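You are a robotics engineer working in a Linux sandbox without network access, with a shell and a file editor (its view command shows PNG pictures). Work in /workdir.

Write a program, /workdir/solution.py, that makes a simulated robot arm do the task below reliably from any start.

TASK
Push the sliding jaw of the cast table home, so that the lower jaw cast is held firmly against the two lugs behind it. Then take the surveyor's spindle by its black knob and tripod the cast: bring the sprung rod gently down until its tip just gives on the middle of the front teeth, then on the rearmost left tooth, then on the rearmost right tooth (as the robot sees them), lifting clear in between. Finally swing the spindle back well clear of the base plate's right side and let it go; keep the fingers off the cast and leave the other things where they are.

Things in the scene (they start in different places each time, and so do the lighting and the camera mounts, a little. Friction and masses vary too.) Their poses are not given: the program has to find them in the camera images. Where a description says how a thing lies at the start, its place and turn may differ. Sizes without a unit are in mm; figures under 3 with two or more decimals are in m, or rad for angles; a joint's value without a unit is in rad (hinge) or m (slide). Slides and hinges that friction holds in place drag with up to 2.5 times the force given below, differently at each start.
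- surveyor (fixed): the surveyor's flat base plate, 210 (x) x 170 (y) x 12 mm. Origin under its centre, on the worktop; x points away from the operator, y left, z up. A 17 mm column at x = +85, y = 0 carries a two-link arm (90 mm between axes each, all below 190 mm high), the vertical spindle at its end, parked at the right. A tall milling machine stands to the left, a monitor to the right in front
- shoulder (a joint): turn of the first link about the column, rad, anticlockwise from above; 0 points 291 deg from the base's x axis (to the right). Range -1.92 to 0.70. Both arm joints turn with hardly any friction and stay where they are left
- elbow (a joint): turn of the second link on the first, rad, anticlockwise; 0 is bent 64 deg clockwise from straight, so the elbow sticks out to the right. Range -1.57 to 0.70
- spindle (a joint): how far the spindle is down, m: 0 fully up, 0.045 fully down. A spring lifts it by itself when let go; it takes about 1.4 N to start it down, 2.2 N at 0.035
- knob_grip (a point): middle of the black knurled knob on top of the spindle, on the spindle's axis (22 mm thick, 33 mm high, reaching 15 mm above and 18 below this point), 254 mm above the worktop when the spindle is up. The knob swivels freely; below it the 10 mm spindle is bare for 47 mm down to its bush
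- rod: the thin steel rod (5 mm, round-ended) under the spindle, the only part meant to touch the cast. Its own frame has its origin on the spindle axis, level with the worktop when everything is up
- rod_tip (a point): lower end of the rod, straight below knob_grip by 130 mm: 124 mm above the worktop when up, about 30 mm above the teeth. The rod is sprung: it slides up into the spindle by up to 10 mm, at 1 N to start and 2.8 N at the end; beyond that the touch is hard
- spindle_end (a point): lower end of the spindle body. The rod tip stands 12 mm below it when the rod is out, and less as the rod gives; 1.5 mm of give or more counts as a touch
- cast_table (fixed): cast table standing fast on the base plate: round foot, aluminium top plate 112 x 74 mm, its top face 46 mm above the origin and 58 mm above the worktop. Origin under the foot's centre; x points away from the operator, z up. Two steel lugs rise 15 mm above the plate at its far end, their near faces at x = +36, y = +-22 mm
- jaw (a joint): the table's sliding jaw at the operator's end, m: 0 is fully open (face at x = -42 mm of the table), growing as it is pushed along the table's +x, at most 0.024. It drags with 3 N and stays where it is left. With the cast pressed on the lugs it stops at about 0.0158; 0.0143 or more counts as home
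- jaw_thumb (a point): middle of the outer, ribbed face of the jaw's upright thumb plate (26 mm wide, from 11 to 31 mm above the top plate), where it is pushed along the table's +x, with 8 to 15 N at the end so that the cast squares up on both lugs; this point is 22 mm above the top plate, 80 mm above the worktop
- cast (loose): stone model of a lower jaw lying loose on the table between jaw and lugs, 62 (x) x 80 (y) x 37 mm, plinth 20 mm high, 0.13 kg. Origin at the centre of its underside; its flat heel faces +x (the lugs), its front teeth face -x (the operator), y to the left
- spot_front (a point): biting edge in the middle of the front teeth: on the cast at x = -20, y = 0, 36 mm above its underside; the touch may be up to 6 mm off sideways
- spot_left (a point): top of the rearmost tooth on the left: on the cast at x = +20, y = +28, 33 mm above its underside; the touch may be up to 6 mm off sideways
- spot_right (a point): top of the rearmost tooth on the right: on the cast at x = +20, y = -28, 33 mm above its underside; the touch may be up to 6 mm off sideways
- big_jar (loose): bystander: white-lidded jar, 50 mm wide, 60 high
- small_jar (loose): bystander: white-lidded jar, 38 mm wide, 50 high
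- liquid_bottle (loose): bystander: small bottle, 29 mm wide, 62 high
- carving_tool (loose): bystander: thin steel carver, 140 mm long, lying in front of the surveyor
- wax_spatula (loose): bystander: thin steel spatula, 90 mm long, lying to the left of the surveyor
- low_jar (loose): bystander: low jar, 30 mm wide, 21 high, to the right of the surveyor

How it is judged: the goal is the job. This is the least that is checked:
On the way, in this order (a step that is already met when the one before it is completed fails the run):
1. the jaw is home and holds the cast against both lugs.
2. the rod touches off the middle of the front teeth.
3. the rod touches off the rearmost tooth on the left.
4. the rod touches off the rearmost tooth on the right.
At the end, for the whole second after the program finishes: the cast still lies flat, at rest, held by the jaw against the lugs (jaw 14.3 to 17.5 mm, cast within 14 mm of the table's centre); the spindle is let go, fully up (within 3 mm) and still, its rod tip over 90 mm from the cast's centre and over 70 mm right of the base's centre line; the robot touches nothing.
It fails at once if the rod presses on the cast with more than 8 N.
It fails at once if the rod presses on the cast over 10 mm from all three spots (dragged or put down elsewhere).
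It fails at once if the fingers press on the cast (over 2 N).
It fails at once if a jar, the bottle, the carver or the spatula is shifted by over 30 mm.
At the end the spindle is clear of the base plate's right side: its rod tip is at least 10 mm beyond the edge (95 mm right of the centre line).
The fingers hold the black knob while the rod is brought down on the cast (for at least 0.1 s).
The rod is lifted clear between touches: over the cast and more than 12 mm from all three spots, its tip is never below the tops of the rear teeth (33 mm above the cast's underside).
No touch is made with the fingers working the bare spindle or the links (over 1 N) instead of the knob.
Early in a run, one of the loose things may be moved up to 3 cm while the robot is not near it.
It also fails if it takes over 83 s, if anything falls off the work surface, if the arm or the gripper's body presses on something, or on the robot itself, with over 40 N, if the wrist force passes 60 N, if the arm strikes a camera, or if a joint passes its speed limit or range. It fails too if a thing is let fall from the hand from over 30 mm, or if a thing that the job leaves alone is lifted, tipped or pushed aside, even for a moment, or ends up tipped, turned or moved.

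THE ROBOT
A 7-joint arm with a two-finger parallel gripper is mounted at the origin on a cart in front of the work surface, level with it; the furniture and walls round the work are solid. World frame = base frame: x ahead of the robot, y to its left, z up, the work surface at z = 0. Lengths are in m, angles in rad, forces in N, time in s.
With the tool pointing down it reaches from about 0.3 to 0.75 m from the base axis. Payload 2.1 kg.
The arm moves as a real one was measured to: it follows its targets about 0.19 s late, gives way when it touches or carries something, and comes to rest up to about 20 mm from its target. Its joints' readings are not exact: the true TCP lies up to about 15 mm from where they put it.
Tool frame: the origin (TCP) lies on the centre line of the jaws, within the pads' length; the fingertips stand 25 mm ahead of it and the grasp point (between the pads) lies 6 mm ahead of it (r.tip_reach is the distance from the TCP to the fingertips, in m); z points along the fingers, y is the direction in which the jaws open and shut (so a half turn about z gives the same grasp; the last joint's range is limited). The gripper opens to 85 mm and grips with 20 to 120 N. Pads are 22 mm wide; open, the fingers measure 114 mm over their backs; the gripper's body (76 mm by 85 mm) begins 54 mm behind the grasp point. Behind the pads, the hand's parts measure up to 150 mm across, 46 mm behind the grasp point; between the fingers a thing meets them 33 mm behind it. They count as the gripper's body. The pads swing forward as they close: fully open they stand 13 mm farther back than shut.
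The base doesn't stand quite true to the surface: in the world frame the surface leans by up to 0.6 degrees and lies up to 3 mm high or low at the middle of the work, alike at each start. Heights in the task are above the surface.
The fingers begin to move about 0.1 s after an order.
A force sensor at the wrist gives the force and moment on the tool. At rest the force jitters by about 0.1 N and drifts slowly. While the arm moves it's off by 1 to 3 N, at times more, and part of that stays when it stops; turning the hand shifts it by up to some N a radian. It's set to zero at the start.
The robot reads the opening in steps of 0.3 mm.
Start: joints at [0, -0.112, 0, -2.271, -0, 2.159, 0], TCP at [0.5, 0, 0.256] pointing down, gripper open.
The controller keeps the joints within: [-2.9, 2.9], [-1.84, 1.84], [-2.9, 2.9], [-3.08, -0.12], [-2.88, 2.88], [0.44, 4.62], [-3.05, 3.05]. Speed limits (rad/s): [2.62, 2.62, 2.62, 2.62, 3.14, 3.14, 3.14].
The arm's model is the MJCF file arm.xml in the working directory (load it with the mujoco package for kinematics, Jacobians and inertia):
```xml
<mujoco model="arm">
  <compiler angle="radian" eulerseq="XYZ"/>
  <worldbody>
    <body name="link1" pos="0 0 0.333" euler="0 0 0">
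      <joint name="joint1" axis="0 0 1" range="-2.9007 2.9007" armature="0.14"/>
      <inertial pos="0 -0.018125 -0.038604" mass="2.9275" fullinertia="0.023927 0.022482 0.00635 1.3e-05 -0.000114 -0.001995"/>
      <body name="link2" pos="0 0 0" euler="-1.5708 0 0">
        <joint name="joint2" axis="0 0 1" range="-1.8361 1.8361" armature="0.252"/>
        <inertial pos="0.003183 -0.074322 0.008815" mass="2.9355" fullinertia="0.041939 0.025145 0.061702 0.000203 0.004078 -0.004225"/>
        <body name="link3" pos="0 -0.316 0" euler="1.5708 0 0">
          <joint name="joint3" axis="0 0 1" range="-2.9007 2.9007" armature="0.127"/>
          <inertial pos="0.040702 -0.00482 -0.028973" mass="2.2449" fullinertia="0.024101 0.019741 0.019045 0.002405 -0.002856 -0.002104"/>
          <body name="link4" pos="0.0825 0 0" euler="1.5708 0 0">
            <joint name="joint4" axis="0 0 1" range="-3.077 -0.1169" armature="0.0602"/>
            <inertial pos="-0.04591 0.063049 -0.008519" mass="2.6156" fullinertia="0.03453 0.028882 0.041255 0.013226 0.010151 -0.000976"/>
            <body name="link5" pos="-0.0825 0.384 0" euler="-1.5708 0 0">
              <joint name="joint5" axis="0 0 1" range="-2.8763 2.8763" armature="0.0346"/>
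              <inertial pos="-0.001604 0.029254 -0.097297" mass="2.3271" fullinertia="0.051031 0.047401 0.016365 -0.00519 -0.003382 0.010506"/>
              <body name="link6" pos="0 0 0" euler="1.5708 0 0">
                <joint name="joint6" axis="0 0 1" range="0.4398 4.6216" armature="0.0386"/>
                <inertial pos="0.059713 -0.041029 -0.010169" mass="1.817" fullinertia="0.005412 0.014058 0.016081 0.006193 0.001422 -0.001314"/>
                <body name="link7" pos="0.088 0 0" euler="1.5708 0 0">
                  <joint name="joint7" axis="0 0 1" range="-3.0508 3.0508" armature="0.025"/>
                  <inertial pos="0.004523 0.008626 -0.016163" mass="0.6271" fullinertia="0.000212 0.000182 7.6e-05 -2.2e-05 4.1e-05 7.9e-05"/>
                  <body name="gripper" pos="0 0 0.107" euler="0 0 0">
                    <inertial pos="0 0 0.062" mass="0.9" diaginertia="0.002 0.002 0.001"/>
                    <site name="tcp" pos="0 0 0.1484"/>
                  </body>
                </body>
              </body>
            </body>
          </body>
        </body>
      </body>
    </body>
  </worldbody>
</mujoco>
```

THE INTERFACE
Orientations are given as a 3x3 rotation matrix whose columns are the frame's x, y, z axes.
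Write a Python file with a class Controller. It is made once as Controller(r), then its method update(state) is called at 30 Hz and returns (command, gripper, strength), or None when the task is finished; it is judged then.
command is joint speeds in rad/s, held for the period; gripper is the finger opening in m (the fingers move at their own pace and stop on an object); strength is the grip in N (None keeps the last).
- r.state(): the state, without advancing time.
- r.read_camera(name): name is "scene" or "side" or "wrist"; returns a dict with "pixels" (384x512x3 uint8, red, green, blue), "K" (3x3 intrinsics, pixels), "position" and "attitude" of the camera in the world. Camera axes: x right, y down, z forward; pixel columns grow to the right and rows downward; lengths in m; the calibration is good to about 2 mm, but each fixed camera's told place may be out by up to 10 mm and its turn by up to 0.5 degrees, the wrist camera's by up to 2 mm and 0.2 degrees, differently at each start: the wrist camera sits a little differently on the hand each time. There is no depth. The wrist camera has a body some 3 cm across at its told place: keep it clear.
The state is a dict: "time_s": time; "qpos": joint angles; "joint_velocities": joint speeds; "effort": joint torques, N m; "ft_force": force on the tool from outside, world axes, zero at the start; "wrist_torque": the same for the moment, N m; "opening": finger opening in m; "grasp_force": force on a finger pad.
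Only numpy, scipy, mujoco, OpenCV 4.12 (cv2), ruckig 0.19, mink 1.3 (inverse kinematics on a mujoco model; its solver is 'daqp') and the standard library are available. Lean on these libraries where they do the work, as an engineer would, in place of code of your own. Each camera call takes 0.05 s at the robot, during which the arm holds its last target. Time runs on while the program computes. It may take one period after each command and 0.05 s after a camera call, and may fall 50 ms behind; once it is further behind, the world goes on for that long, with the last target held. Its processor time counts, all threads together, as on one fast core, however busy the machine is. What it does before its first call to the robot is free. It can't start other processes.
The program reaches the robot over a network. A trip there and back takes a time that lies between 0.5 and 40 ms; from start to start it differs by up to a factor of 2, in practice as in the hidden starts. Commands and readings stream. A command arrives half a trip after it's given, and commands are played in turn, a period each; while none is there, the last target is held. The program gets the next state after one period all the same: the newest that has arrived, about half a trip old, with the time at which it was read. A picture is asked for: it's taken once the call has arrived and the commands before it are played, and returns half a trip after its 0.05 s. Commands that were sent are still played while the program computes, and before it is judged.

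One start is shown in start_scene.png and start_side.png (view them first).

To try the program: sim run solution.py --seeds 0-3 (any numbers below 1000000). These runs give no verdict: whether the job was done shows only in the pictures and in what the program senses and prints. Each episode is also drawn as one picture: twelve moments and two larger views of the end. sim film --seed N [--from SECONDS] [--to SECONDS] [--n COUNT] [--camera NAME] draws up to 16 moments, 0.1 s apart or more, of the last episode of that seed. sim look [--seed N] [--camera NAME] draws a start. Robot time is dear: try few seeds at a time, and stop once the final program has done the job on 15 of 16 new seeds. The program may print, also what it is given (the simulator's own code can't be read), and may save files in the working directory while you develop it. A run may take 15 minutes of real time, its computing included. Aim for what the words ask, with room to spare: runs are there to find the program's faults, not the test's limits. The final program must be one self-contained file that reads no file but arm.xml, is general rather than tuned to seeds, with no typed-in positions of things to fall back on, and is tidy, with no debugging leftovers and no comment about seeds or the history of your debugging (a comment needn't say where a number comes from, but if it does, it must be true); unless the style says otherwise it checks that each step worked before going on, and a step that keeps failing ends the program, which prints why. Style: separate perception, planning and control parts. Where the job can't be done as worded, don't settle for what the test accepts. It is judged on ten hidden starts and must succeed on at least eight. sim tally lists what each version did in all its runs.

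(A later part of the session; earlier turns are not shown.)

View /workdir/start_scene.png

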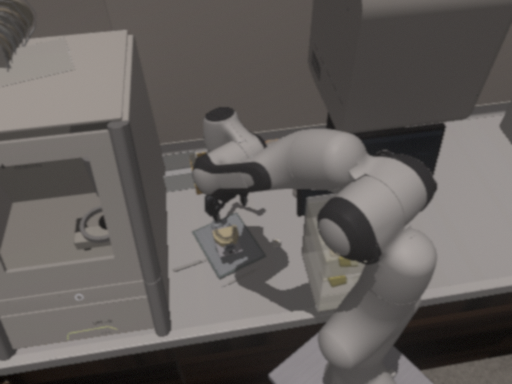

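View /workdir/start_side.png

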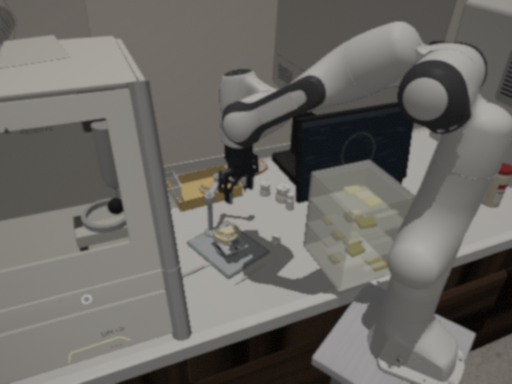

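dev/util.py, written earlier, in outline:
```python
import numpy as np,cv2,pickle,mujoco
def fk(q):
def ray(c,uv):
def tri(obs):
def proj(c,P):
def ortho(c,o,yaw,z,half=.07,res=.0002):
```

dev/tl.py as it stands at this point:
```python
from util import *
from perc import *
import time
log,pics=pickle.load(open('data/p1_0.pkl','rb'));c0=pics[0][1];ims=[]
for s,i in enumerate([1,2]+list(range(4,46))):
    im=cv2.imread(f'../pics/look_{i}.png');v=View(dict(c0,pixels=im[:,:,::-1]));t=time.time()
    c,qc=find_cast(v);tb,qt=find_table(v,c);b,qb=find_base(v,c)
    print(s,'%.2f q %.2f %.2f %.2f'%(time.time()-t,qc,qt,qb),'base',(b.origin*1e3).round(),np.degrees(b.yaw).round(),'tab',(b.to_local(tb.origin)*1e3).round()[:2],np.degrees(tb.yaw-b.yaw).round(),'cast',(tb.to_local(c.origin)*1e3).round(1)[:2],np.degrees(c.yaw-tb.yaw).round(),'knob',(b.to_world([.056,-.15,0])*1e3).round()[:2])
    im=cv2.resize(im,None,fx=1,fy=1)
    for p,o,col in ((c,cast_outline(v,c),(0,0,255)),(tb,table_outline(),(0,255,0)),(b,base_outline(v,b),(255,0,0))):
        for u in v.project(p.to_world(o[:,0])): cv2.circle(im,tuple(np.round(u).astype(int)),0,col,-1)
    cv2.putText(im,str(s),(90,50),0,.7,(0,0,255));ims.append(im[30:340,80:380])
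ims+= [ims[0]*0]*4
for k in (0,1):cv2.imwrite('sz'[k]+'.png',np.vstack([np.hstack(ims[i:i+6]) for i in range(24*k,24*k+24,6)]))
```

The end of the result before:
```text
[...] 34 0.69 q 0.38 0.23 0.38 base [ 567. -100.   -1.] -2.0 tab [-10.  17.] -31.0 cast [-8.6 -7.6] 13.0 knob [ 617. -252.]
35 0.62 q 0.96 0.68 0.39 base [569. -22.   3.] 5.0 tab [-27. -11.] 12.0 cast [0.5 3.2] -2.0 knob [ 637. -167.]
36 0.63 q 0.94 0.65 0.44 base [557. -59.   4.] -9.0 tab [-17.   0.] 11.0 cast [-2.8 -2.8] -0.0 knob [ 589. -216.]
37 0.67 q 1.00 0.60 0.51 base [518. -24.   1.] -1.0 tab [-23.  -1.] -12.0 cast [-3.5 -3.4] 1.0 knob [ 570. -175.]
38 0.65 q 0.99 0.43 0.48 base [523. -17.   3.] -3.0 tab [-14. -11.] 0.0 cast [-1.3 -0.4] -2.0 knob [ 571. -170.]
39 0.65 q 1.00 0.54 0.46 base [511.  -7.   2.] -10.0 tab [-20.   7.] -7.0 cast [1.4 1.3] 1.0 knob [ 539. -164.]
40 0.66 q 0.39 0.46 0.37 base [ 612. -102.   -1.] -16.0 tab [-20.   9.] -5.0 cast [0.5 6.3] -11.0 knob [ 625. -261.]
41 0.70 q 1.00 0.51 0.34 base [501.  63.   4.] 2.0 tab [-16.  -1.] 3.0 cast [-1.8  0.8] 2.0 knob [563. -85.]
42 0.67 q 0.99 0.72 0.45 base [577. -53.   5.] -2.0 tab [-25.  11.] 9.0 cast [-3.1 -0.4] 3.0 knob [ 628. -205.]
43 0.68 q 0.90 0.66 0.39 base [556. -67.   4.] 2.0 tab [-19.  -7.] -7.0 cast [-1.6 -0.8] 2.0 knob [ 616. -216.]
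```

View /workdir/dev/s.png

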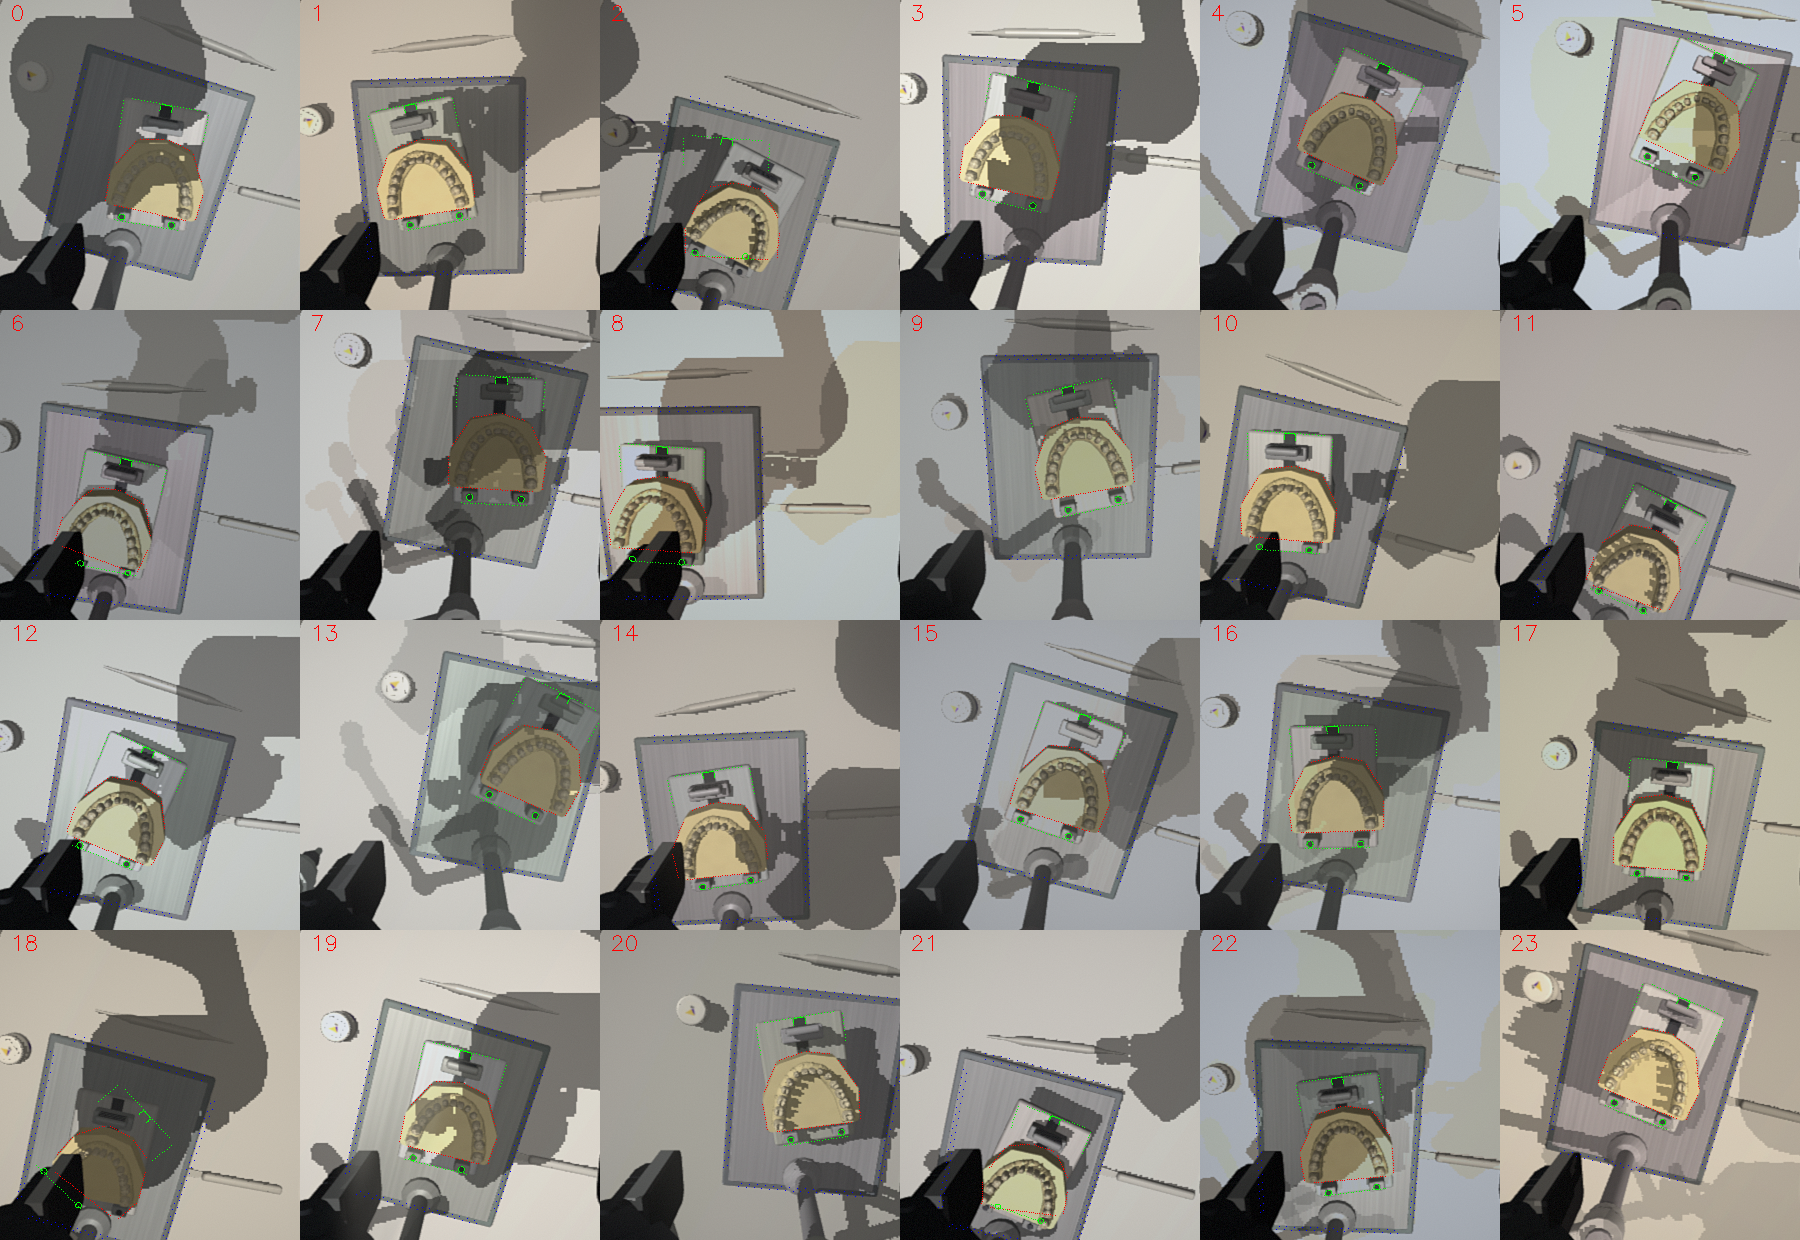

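```bash
cd /workdir; cat > solution.py <<'E'
"""Clamp a jaw cast on a dental surveyor's table and tripod it with the spindle.

The file has four parts: what is known of the things, perception (wrist camera),
planning (where the hand should be) and control (getting it there), followed by
the Controller, which runs the job step by step and checks each step.
"""

from collections import deque
from dataclasses import dataclass

import cv2
import mink
import mujoco
import numpy as np
import ruckig
from scipy.ndimage import map_coordinates
from scipy.optimize import least_squares
from scipy.spatial.transform import Rotation

cv2.setNumThreads(1)

DT = 1 / 30
MM = 1e-3
UP = np.array([0.0, 0.0, 1.0])


class StepFailed(Exception):
    """A step of the job did not work; the message says why."""


def turn(yaw):
    c, s = np.cos(yaw), np.sin(yaw)
    return np.array([[c, -s, 0], [s, c, 0], [0, 0, 1]])


@dataclass
class Pose:
    """Place and turn of an upright thing."""

    origin: np.ndarray
    yaw: float = 0.0

    def to_world(self, points):
        return np.asarray(points) @ turn(self.yaw).T + self.origin

    def to_local(self, points):
        return (np.asarray(points) - self.origin) @ turn(self.yaw)


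# ---------------------------------------------------------------------------
# Shapes of the things, each in its own frame
# ---------------------------------------------------------------------------

BASE_HALF = MM * np.array([105, 85])
BASE_HEIGHT = 12 * MM
BASE_RIM = 4 * MM
COLUMN = MM * np.array([85, 0, 0])
LINK = 90 * MM

TABLE_HEIGHT = 58 * MM  # the table's frame here has its origin on the top face
THUMB_OPEN_X = -54 * MM
THUMB_HOME_X = -38 * MM
CLAMPED_CAST_X = 5 * MM

PLINTH_HEIGHT = 20 * MM
PLINTH = MM * np.array([(31, 39.1), (2.7, 40), (-25.2, 24.2), (-30.7, 0),
                        (-25.2, -24.2), (2.7, -40), (31, -39.1)])
SPOTS = {"front teeth": MM * np.array([-20, 0, 36]),
         "left rear tooth": MM * np.array([20, 28, 33]),
         "right rear tooth": MM * np.array([20, -28, 33])}

KNOB_TOP_HEIGHT = 269 * MM
KNOB_WIDTH = 22 * MM
CAP_RADIUS = 6.7 * MM  # grey disc in the top of the knob
CAP_TO_TIP = 145 * MM

PAD_HALF_WIDTH = 11 * MM
GRASP_REACH = 6 * MM


# ---------------------------------------------------------------------------
# Perception
#
# Things are found by fitting their outlines to edges in a picture. An outline
# is an N x 2 x 3 array of edge points and level normals; a normal points to
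# the side on which the picture's value is lower.
# ---------------------------------------------------------------------------

class View:
    """A wrist picture with its camera model."""

    def __init__(self, shot):
        self.K, self.position, self.attitude = shot["K"], shot["position"], shot["attitude"]
        red, green, blue = np.moveaxis(shot["pixels"].astype(np.float32), 2, 0)
        self.grey = cv2.GaussianBlur((red + green + blue) / 3, (0, 0), 0.7)
        self.tone = np.log(self.grey + 8)
        # A ratio of colours is nearly the same in light and in shadow.
        yellow = np.log((0.3 * red + 0.7 * green + 4) / (blue + 4))
        lit = self.grey > 30
        self.yellow = cv2.GaussianBlur((yellow - np.median(yellow[lit])) * lit, (0, 0), 0.8)

    def project(self, points):
        rays = (points - self.position) @ self.attitude @ self.K.T
        return rays[..., :2] / rays[..., 2:]

    def at_height(self, pixel, z):
        ray = self.attitude @ np.linalg.solve(self.K, [*pixel, 1])
        return self.position + ray * (z - self.position[2]) / ray[2]


def sample(image, pixels):
    return map_coordinates(image, [pixels[..., 1], pixels[..., 0]], order=1, mode="nearest")


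def polyline(corners, z, step):
    """Outline along the corners, with normals to the right of the way it runs."""
    parts = []
    for a, b in zip(corners[:-1], corners[1:]):
        a, b = np.array([*a, z]), np.array([*b, z])
        length = np.linalg.norm(b - a)
        points = np.linspace(0.9 * a + 0.1 * b, 0.1 * a + 0.9 * b, max(2, round(length / step)))
        parts.append(np.stack(np.broadcast_arrays(points, np.cross(b - a, UP) / length), axis=1))
    return np.concatenate(parts)


def circle(centre, radius, count):
    angles = np.linspace(0, 2 * np.pi, count, endpoint=False)
    normals = np.c_[np.cos(angles), np.sin(angles), np.zeros(count)]
    return np.stack([centre + radius * normals, normals], axis=1)


def rectangle(half):
    return half * np.array([(1, -1), (1, 1), (-1, 1), (-1, -1)])


def flipped(outline):
    return outline * [[1], [-1]]


def silhouette(corners, height, step, eye):
    """Outline of a convex prism: the foot of the walls facing the eye, the top of the rest."""
    outline = polyline([*corners, corners[0]], 0, step)
    hidden_wall = np.sum((eye - outline[:, 0]) * outline[:, 1], axis=1) < 0
    outline[hidden_wall, 0, 2] = height
    return outline


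def image_edges(view, pose, outline):
    """The outline's pixels and its unit normals in the picture."""
    points, normals = outline[:, 0], outline[:, 1]
    pixels = view.project(pose.to_world(points))
    along = view.project(pose.to_world(points + MM * np.cross(UP, normals))) - pixels
    across = np.c_[-along[:, 1], along[:, 0]]
    return pixels, across / np.linalg.norm(across, axis=1, keepdims=True)


def search(view, image, guess, outline, span, yaw_span, step):
    """The pose on a grid round the guess that puts most of the outline on edges."""
    offsets = np.arange(-span, span + step / 2, step)
    shifts = np.float32(np.stack(np.meshgrid(offsets, offsets), axis=-1).reshape(-1, 2))
    yaw_step = 1.5 * step / np.linalg.norm(outline[:, 0, :2], axis=1).max()
    slopes = np.gradient(cv2.GaussianBlur(image, (0, 0), 1.0))[::-1]
    best_score, best = -np.inf, guess
    for yaw in guess.yaw + np.arange(-yaw_span, yaw_span + yaw_step / 2, yaw_step):
        pose = Pose(guess.origin, yaw)
        pixels, across = image_edges(view, pose, outline)
        points = pose.to_world(outline[:, 0])
        rates = np.float32([view.project(points + MM * axis) - pixels for axis in np.eye(3)[:2]])
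        shifted = np.float32(pixels) + np.tensordot(shifts / MM, rates, 1)
        drop = -sum(cv2.remap(slope, shifted, None, cv2.INTER_LINEAR) * part
                    for slope, part in zip(slopes, np.float32(across.T)))
        score = np.clip(drop, -0.02, 0.04).mean(axis=1)
        if score.max() > best_score:
            best_score = score.max()
            best = Pose(guess.origin + [*shifts[score.argmax()], 0], yaw)
    return best


def refine(view, image, pose, outline, free, min_drop, reaches):
    """Fit the `free` ones of x, y, z and t(urn) to the edges within `reaches` pixels.

    Returns the pose and the share of the outline that lies on an edge.
    """
    values = np.r_[pose.origin, pose.yaw]
    free = ["xyzt".index(axis) for axis in free]

    def posed(free_values):
        values[free] = free_values
        return Pose(values[:3].copy(), values[3])

    def misses(free_values):
        pixels = view.project(posed(free_values).to_world(outline[:, 0]))
        return np.sum((pixels - found) * across, axis=1) * strong

    for reach in reaches:
        pixels, across = image_edges(view, pose, outline)
        line = pixels[:, None] + np.arange(-reach, reach + 0.01, 0.1)[:, None] * across[:, None]
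        gap = 0.7 * across[:, None]
        drop = sample(image, line - gap) - sample(image, line + gap)
        found = line[np.arange(len(line)), drop.argmax(axis=1)]
        strong = drop.max(axis=1) > min_drop
        fit = least_squares(misses, values[free], loss="cauchy", f_scale=reach / 4,
                            x_scale=MM, max_nfev=12)
        pose = posed(fit.x)
    return pose, np.mean(strong & (np.abs(fit.fun) < 0.8))


def accepted(name, fit, min_share):
    pose, share = fit
    if share < min_share:
        raise StepFailed(f"the {name} is not seen clearly ({share:.0%} of its outline fits)")
    return pose


def spot_cast(view):
    """Rough pose of the cast: the yellow patch most like its plinth, seen in plan."""
    cell, height = 2 * MM, TABLE_HEIGHT + PLINTH_HEIGHT / 2
    offsets = np.arange(-110, 111) * cell
    grid = np.stack(np.meshgrid(offsets, offsets, [0]), axis=-1)[:, :, 0]
    grid += view.at_height(view.K[:2, 2], height)
    plan = cv2.remap(view.yellow, np.float32(view.project(grid)), None, cv2.INTER_LINEAR)
    plan = np.clip(plan, 0, 0.25) * (plan < 0.65)  # the stone is pale; strong yellows are not it
    best_score, best = 0.04, None
    for yaw in np.radians(np.arange(-45, 46, 5)):
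        corners = PLINTH @ turn(yaw)[:2, :2].T / cell + 30
        inside = cv2.fillConvexPoly(np.zeros((61, 61), np.float32), np.int32(corners * 16), 1, shift=4)
        around = cv2.dilate(inside, np.ones((7, 7))) - inside
        scores = cv2.filter2D(plan, -1, inside / inside.sum() - around / around.sum())
        _, score, _, (column, row) = cv2.minMaxLoc(scores)
        if score > best_score:
            best_score, best = score, Pose(grid[row, column] - PLINTH_HEIGHT / 2 * UP, yaw)
    if best is None:
        raise StepFailed("no cast is in view")
    return best


def cast_outline(view, pose):
    return silhouette(PLINTH, PLINTH_HEIGHT, 2.5 * MM, pose.to_local(view.position))


def find_cast(view, guess, yaw_span):
    pose = search(view, view.yellow, guess, cast_outline(view, guess), 14 * MM, yaw_span, MM)
    fit = refine(view, view.yellow, pose, cast_outline(view, pose), "xyzt", 0.03, (4, 2, 1.5))
    return accepted("cast", fit, 0.45)


def table_outline():
    """The ends of the top plate, the end of the jaw's slot and the screws in the lugs."""
    near_end = MM * np.array([(-32, 36.5), (-60.5, 36.5), (-60.5, -36.5), (-32, -36.5)])
    far_end = MM * np.array([(51, -36.5), (51, 36.5)])
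    slot = MM * np.array([(-54, -5), (-60, -5), (-60, 5), (-54, 5)])
    screws = [flipped(circle(MM * np.array([40.5, y, 15]), 2.7 * MM, 16)) for y in (-22, 22)]
    return np.concatenate([polyline(near_end, 0, 3 * MM), polyline(far_end, 0, 3 * MM),
                           polyline(slot, 0, MM), *screws])


def find_table(view, cast):
    outline = table_outline()
    pose = search(view, view.tone, cast, outline, 12 * MM, 0.2, MM)
    return accepted("cast table", refine(view, view.tone, pose, outline, "xyt", 0.05, (2, 1.5)), 0.35)


def base_outline(view, pose):
    """Both edges of the base plate's dark rim."""
    outer = silhouette(rectangle(BASE_HALF), BASE_HEIGHT, 10 * MM, pose.to_local(view.position))
    inner = rectangle(BASE_HALF - BASE_RIM)
    return np.concatenate([flipped(outer), polyline([*inner, inner[0]], BASE_HEIGHT, 10 * MM)])


def find_base(view, table):
    guess = Pose(table.origin - TABLE_HEIGHT * UP, table.yaw)
    pose = search(view, view.tone, guess, base_outline(view, guess), 44 * MM, 0.35, 2 * MM)
    fit = refine(view, view.tone, pose, base_outline(view, pose), "xyt", 0.05, (3, 2))
    return accepted("base plate", fit, 0.25)


def find_knob(view, guess, span):
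    """Middle of the knob's top, within `span` of the guess: a grey cap in a black ring."""
    cap = circle(np.zeros(3), CAP_RADIUS, 48)
    ring = circle(np.zeros(3), (CAP_RADIUS + KNOB_WIDTH / 2) / 2, 24)[:, 0]
    offsets = np.arange(-span, span + MM / 2, MM)
    centres = guess + np.stack(np.meshgrid(offsets, offsets, [0]), axis=-1).reshape(-1, 1, 3)
    inside, around = (cv2.remap(view.tone, np.float32(view.project(centres + scale * ring)),
                                None, cv2.INTER_LINEAR, borderMode=cv2.BORDER_REPLICATE)
                      for scale in (0.5, 1))
    contrast = np.quantile(inside, 0.15, axis=1) - np.quantile(around, 0.85, axis=1)
    pose = Pose(centres[contrast.argmax(), 0])
    return accepted("knob", refine(view, view.grey, pose, cap, "xyz", 5, (5, 3, 1.5)), 0.7).origin


# ---------------------------------------------------------------------------
# Planning
# ---------------------------------------------------------------------------

@dataclass
class Hand:
    """Pose of the tool frame."""

    position: np.ndarray
    attitude: np.ndarray

    def moved(self, shift):
        return Hand(self.position + shift, self.attitude)


def pointing_down(yaw, lean=0.0):
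    """Fingers down, the camera's side turned by yaw, the wrist leaning to that side."""
    return turn(yaw) @ Rotation.from_euler("y", -lean).as_matrix() @ np.diag([1.0, -1, -1])


def placing(tool_point, world_point, attitude):
    """The hand pose that puts a point of the tool at a point of the world."""
    return Hand(world_point - attitude @ tool_point, attitude)


class Planner:
    """Chooses hand poses from what has been seen."""

    # The camera is kept to the front left: away from the monitor and the links.
    KNOB_ATTITUDE = pointing_down(np.radians(-50), np.radians(15))
    GRIP_BELOW_CAP = 11 * MM
    PUSH_HEIGHT = 18 * MM
    PUSH_STANDOFF = 12 * MM

    def __init__(self, hand, view, tip_reach):
        self.camera = hand.attitude.T @ (view.position - hand.position)
        self.sight = hand.attitude.T @ view.attitude[:, 2]
        self.pad_corner = np.array([PAD_HALF_WIDTH, 0, tip_reach])

    def over_table(self, table):
        return placing(self.camera, table.to_world(MM * np.array([-25, 0, 300])),
                       pointing_down(table.yaw))

    def before_jaw(self, table):
        start = [THUMB_OPEN_X - self.PUSH_STANDOFF, 0, self.PUSH_HEIGHT]
        return placing(self.pad_corner, table.to_world(start), pointing_down(table.yaw))

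    def looking_at_knob(self, cap):
        return placing(self.camera + 0.21 * self.sight, cap, self.KNOB_ATTITUDE)

    def on_knob(self, cap):
        return placing(GRASP_REACH * UP, cap - self.GRIP_BELOW_CAP * UP, self.KNOB_ATTITUDE)

    @staticmethod
    def rest_place(base):
        """Where the knob's top is with both arm joints at zero."""
        links = sum(turn(np.radians(angle))[:, 0] for angle in (291, 291 - 64))
        return base.to_world(COLUMN + LINK * links + KNOB_TOP_HEIGHT * UP)


def straight_path(start, goal, speed):
    """Hand poses, one a period, along a jerk-limited straight move."""
    shift = goal.position - start.position
    spin = Rotation.from_matrix(goal.attitude @ start.attitude.T).as_rotvec()
    length = max(np.linalg.norm(shift), 0.15 * np.linalg.norm(spin), 1e-6)
    limits = ruckig.InputParameter(1)
    limits.target_position = [length]
    limits.max_velocity, limits.max_acceleration, limits.max_jerk = [speed], [3 * speed], [12 * speed]
    profile = ruckig.Trajectory(1)
    ruckig.Ruckig(1).calculate(limits, profile)
    for time in np.arange(DT, profile.duration + DT, DT):
        share = profile.at_time(min(time, profile.duration))[0][0] / length
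        yield Hand(start.position + share * shift,
                   Rotation.from_rotvec(share * spin).as_matrix() @ start.attitude)


# ---------------------------------------------------------------------------
# Control
# ---------------------------------------------------------------------------

class Arm:
    """Makes the soft, sticky arm follow hand poses closely.

    The arm is pulled to its joint targets by springs at the joints and at the
    flange. The targets are set off from the wanted joint angles by as much as
    it takes for those springs to overcome damping, inertia and friction; an
    integral term takes up the rest.
    """

    JOINT_STIFFNESS = np.diag([40.0, 30, 50, 25, 35, 25, 10])
    FLANGE_STIFFNESS = np.diag([400.0, 400, 400, 15, 15, 15])
    JOINT_DAMPING = np.diag([4.0, 6, 5, 5, 3, 2, 1])
    FLANGE_DAMPING = np.diag([37.0, 37, 37, 2, 2, 2])
    FRICTION = 0.85 * np.array([0.79, 1.08, 0.69, 0.88, 0.71, 0.78, 0.44])
    DELAY_PERIODS = 2
    GAIN, INTEGRAL_GAIN = 0.5, 1.8
    CREEP_GAIN, CREEP_SPEED = 4.0, 0.005
    MAX_TRIM = np.array([8.0, 8, 8, 8, 3, 3, 1])
    MAX_COMMAND = 1.5

    def __init__(self):
        self.model = mujoco.MjModel.from_xml_path("arm.xml")
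        self.data = mujoco.MjData(self.model)
        self.wanted = mink.Configuration(self.model)
        self.reach = mink.FrameTask("tcp", "site", position_cost=1.0, orientation_cost=0.3)
        self.speed, self.trim, self.drive = np.zeros((3, 7))

    def start(self, qpos):
        self.target = np.array(qpos)
        self.wanted.update(self.target)
        self.history = deque([self.wanted.q], maxlen=self.DELAY_PERIODS + 1)
        self.goal = self.hand_at(qpos)

    def hand_at(self, qpos):
        self.data.qpos[:] = qpos
        mujoco.mj_kinematics(self.model, self.data)
        tcp = self.data.site("tcp")
        return Hand(tcp.xpos.copy(), tcp.xmat.reshape(3, 3).copy())

    def command(self, qpos, goal, soft_axis=None):
        """Joint speeds for one period; along `soft_axis` the hand acts as a plain spring."""
        self.goal = goal
        self.reach.set_target(mink.SE3.from_rotation_and_translation(
            mink.SO3.from_matrix(goal.attitude), goal.position))
        speed = mink.solve_ik(self.wanted, [self.reach], DT, "daqp", damping=1e-6)
        self.wanted.integrate_inplace(speed, DT)
        error = self.history[0] - qpos
        self.history.append(self.wanted.q)

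        self.data.qpos[:] = qpos
        mujoco.mj_forward(self.model, self.data)
        flange, tcp, inertial = np.zeros((6, 7)), np.zeros((6, 7)), np.zeros(7)
        mujoco.mj_jacBody(self.model, self.data, flange[:3], flange[3:], self.model.body("gripper").id)
        mujoco.mj_jacSite(self.model, self.data, tcp[:3], tcp[3:], self.model.site("tcp").id)
        mujoco.mj_mulM(self.model, self.data, inertial, (speed - self.speed) / DT)
        stiffness = self.JOINT_STIFFNESS + flange.T @ self.FLANGE_STIFFNESS @ flange
        damping = self.JOINT_DAMPING + flange.T @ self.FLANGE_DAMPING @ flange
        self.speed = speed

        if soft_axis is not None:
            error = error - np.linalg.pinv(tcp)[:, :3] @ soft_axis * (soft_axis @ tcp[:3] @ error)
        self.trim = np.clip(self.trim + self.INTEGRAL_GAIN * DT * stiffness @ error,
                            -self.MAX_TRIM, self.MAX_TRIM)
        self.drive += 0.5 * (np.clip((speed + self.CREEP_GAIN * error) / self.CREEP_SPEED, -1, 1)
                             - self.drive)
        torque = damping @ speed + inertial + self.FRICTION * self.drive + self.trim
        target = self.wanted.q + self.GAIN * error + np.linalg.solve(stiffness, torque)
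        command = np.clip((target - self.target) / DT, -self.MAX_COMMAND, self.MAX_COMMAND)
        self.target += command * DT
        return command


# ---------------------------------------------------------------------------
# The job. Every step is a generator that yields one joint command a period.
# ---------------------------------------------------------------------------

class Controller:
    FAST, CAREFUL, SLOW = 0.2, 0.08, 0.02
    PUSH_FORCE = 11.5

    def __init__(self, robot):
        self.robot = robot
        self.arm = Arm()
        self.opening, self.strength = 0.085, 40.0
        self.forces = deque(maxlen=4)
        self.steps = self.run()

    def update(self, state):
        self.state = state
        self.forces.append(state["ft_force"])
        command = next(self.steps, None)
        return None if command is None else (command, self.opening, self.strength)

    @property
    def hand(self):
        return self.arm.hand_at(self.state["qpos"])

    @property
    def force(self):
        return np.mean(self.forces, axis=0)

    def follow(self, goal, soft_axis=None):
        return self.arm.command(self.state["qpos"], goal, soft_axis)

    def wait(self, seconds):
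        for _ in range(round(seconds / DT)):
            yield self.follow(self.arm.goal)

    def settle(self, tolerance=1.5 * MM, patience=1.0):
        for _ in range(round(patience / DT)):
            near = np.linalg.norm(self.hand.position - self.arm.goal.position) < tolerance
            if near and np.abs(self.state["joint_velocities"]).max() < 0.01:
                return
            yield self.follow(self.arm.goal)

    def move(self, goal, speed, max_force=12.0):
        for hand in straight_path(self.arm.goal, goal, speed):
            if np.linalg.norm(self.force) > max_force:
                raise StepFailed("the hand met something on its way")
            yield self.follow(hand)

    def look(self):
        yield from self.wait(0.2)
        yield from self.settle()
        return View(self.robot.read_camera("wrist"))

    def run(self):
        self.arm.start(self.state["qpos"])
        try:
            yield from self.do_job()
        except StepFailed as reason:
            print(f"Stopped: {reason}.")

    def push_jaw(self, table):
        start = self.plan.before_jaw(table)
        ahead = turn(table.yaw)[:, 0]
        yield from self.move(start.moved(45 * MM * UP), self.FAST)
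        yield from self.move(start, self.CAREFUL)
        yield from self.wait(0.2)
        yield from self.settle()
        idle = self.force
        pressed = 0
        while pressed < 12:
            push = (idle - self.force) @ ahead
            pressed += push > self.PUSH_FORCE - 1
            speed = np.clip(4 * MM * (self.PUSH_FORCE - push), -self.SLOW, self.SLOW)
            yield self.follow(self.arm.goal.moved(speed * DT * ahead), ahead)
            if (self.arm.goal.position - start.position) @ ahead > 0.08:
                raise StepFailed("no")
        print('push', push, table.to_local(self.hand.position + self.hand.attitude @ self.plan.pad_corner))
        back = Hand(start.position + 12 * MM * ahead, start.attitude)
        for hand in straight_path(self.arm.goal, back, 0.05):
            yield self.follow(hand, ahead)
        yield from self.move(back.moved(45 * MM * UP), self.FAST)

    def do_job(self):
        view = View(self.robot.read_camera("wrist"))
        self.plan = Planner(self.hand, view, self.robot.tip_reach)
        cast = spot_cast(view)
        self.opening = 0.0
        yield from self.move(self.plan.over_table(cast), self.FAST)
        view = yield from self.look()
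        cast = find_cast(view, spot_cast(view), 0.25)
        table = find_table(view, cast)
        base = find_base(view, table)
        print(cast, table, base)
        yield from self.push_jaw(table)
        yield from self.move(self.plan.over_table(table), self.FAST)
        view = yield from self.look()
        cast = find_cast(view, cast, 0.15)
        table = find_table(view, cast)
        print('cast in table', table.to_local(cast.origin), cast.yaw - table.yaw)
        cap = self.plan.rest_place(base)
        goal = self.plan.looking_at_knob(cap)
        self.opening = 0.05
        yield from self.move(self.arm.goal.moved((goal.position - self.arm.goal.position) * UP), self.FAST)
        yield from self.move(goal, self.FAST)
        view = yield from self.look()
        cap = find_knob(view, cap, 60 * MM)
        print('cap', cap)
        yield from self.move(self.plan.on_knob(cap).moved(45 * MM * UP), self.FAST)
        view = yield from self.look()
        cap = find_knob(view, cap, 10 * MM)
        print('cap', cap)
        yield from self.move(self.plan.on_knob(cap), self.CAREFUL)
        view = yield from self.look()
        self.opening = 0.0
        yield from self.wait(1.0)
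        view = yield from self.look()
        print('grip', self.state['opening'], self.state['grasp_force'], self.force)
        yield from self.move(self.arm.goal.moved(-8 * MM * UP), self.CAREFUL)
        for name, spot in SPOTS.items():
            over = cast.to_world(spot + (CAP_TO_TIP + 20 * MM) * UP)
            yield from self.move(self.plan.on_knob(over), self.CAREFUL)
            view = yield from self.look()
            yield from self.move(self.arm.goal.moved(-10 * MM * UP), self.SLOW)
            view = yield from self.look()
            yield from self.move(self.arm.goal.moved(-15 * MM * UP), self.SLOW / 2)
            view = yield from self.look()
            yield from self.move(self.arm.goal.moved(25 * MM * UP), self.CAREFUL)
        yield from self.move(self.plan.on_knob(cap - 8 * MM * UP), self.CAREFUL)
        yield from self.move(self.plan.on_knob(cap), self.CAREFUL)
        self.opening = 0.05
        yield from self.wait(1.0)
        yield from self.move(self.arm.goal.moved(50 * MM * UP), self.CAREFUL)
        view = yield from self.look()
E
cat > dev/tail.py <<'E'

import pickle as _pk, os as _os
np.set_printoptions(precision=4,suppress=True,linewidth=170)
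_Base=Controller
class _R:
    def __init__(s,r,c): s.r=r;s.c=c;s.tip_reach=r.tip_reach
    def state(s): return s.r.state()
    def read_camera(s,n):
        x=s.r.read_camera(n); s.c.pics.append((n,x,s.c.state)); return x
class Controller(_Base):
    def __init__(s,r):
        s.pics=[];s.log=[];s.goals=[];super().__init__(_R(r,s))
    def update(s,st):
        o=None
        try:
            o=super().update(st)
            s.log.append((st,s.arm.target.copy()));s.goals.append(s.arm.goal.position.copy())
            return o
        finally:
            if o is None:
                f='/workdir/dev/data/r_%d.pkl'%int(abs(s.pics[0][1]['position'][0])*1e7%1e5);print(f);_pk.dump((s.log,s.pics,s.goals),open(f,'wb'))
E
cat > dev/go.sh <<'E'
cd /workdir; cat solution.py dev/tail.py > dev/logged.py; sim run dev/logged.py --seeds $1
E
cat > dev/pl.py <<'E'
from util import *
import sys
log,pics,G=pickle.load(open(sys.argv[1],'rb'));G=np.array(G)
t=np.array([s['time_s'] for s,q in log]);P=np.array([fk(s['qpos'])[0] for s,q in log]);F=np.array([s['ft_force'] for s,q in log])
E=P-np.vstack([G[:1]]*3+[G[:-3]]);a,b=(map(float,sys.argv[2:4]) if len(sys.argv)>2 else (0,99));k=(t>a)&(t<b)
plot(t[k],[('F',F[k]),('Fz',F[k,2]),('err',np.clip(E[k]*1e3,-8,8)),('z',P[k,2]*1e3),('M',np.array([s['wrist_torque'] for s,q in log])[k])],'/workdir/dev/z.png')
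E
cd dev; python - <<'E'
import sys;sys.path.insert(0,'..')
from util import *
from solution import *
log,pics=pickle.load(open('data/p1_0.pkl','rb'));w=[c for n,c,st in pics if n=='wrist']
for i in (2,3,4): print(find_knob(View(w[i]),np.array([.545,-.19,.27]),.06))
v=View(w[0]);print(v.at_height((512,170),0),v.at_height((365,360),0))
print(len(list(straight_path(Hand(np.zeros(3),np.eye(3)),Hand(np.ones(3)*.05,np.eye(3)),.2))))
E
```

```text
[ 0.5301 -0.1823  0.2576]
[ 0.5258 -0.1778  0.2531]
[ 0.5345 -0.1792  0.257 ]
[0.5056 0.2612 0.    ] [0.7373 0.1256 0.    ]
32
```

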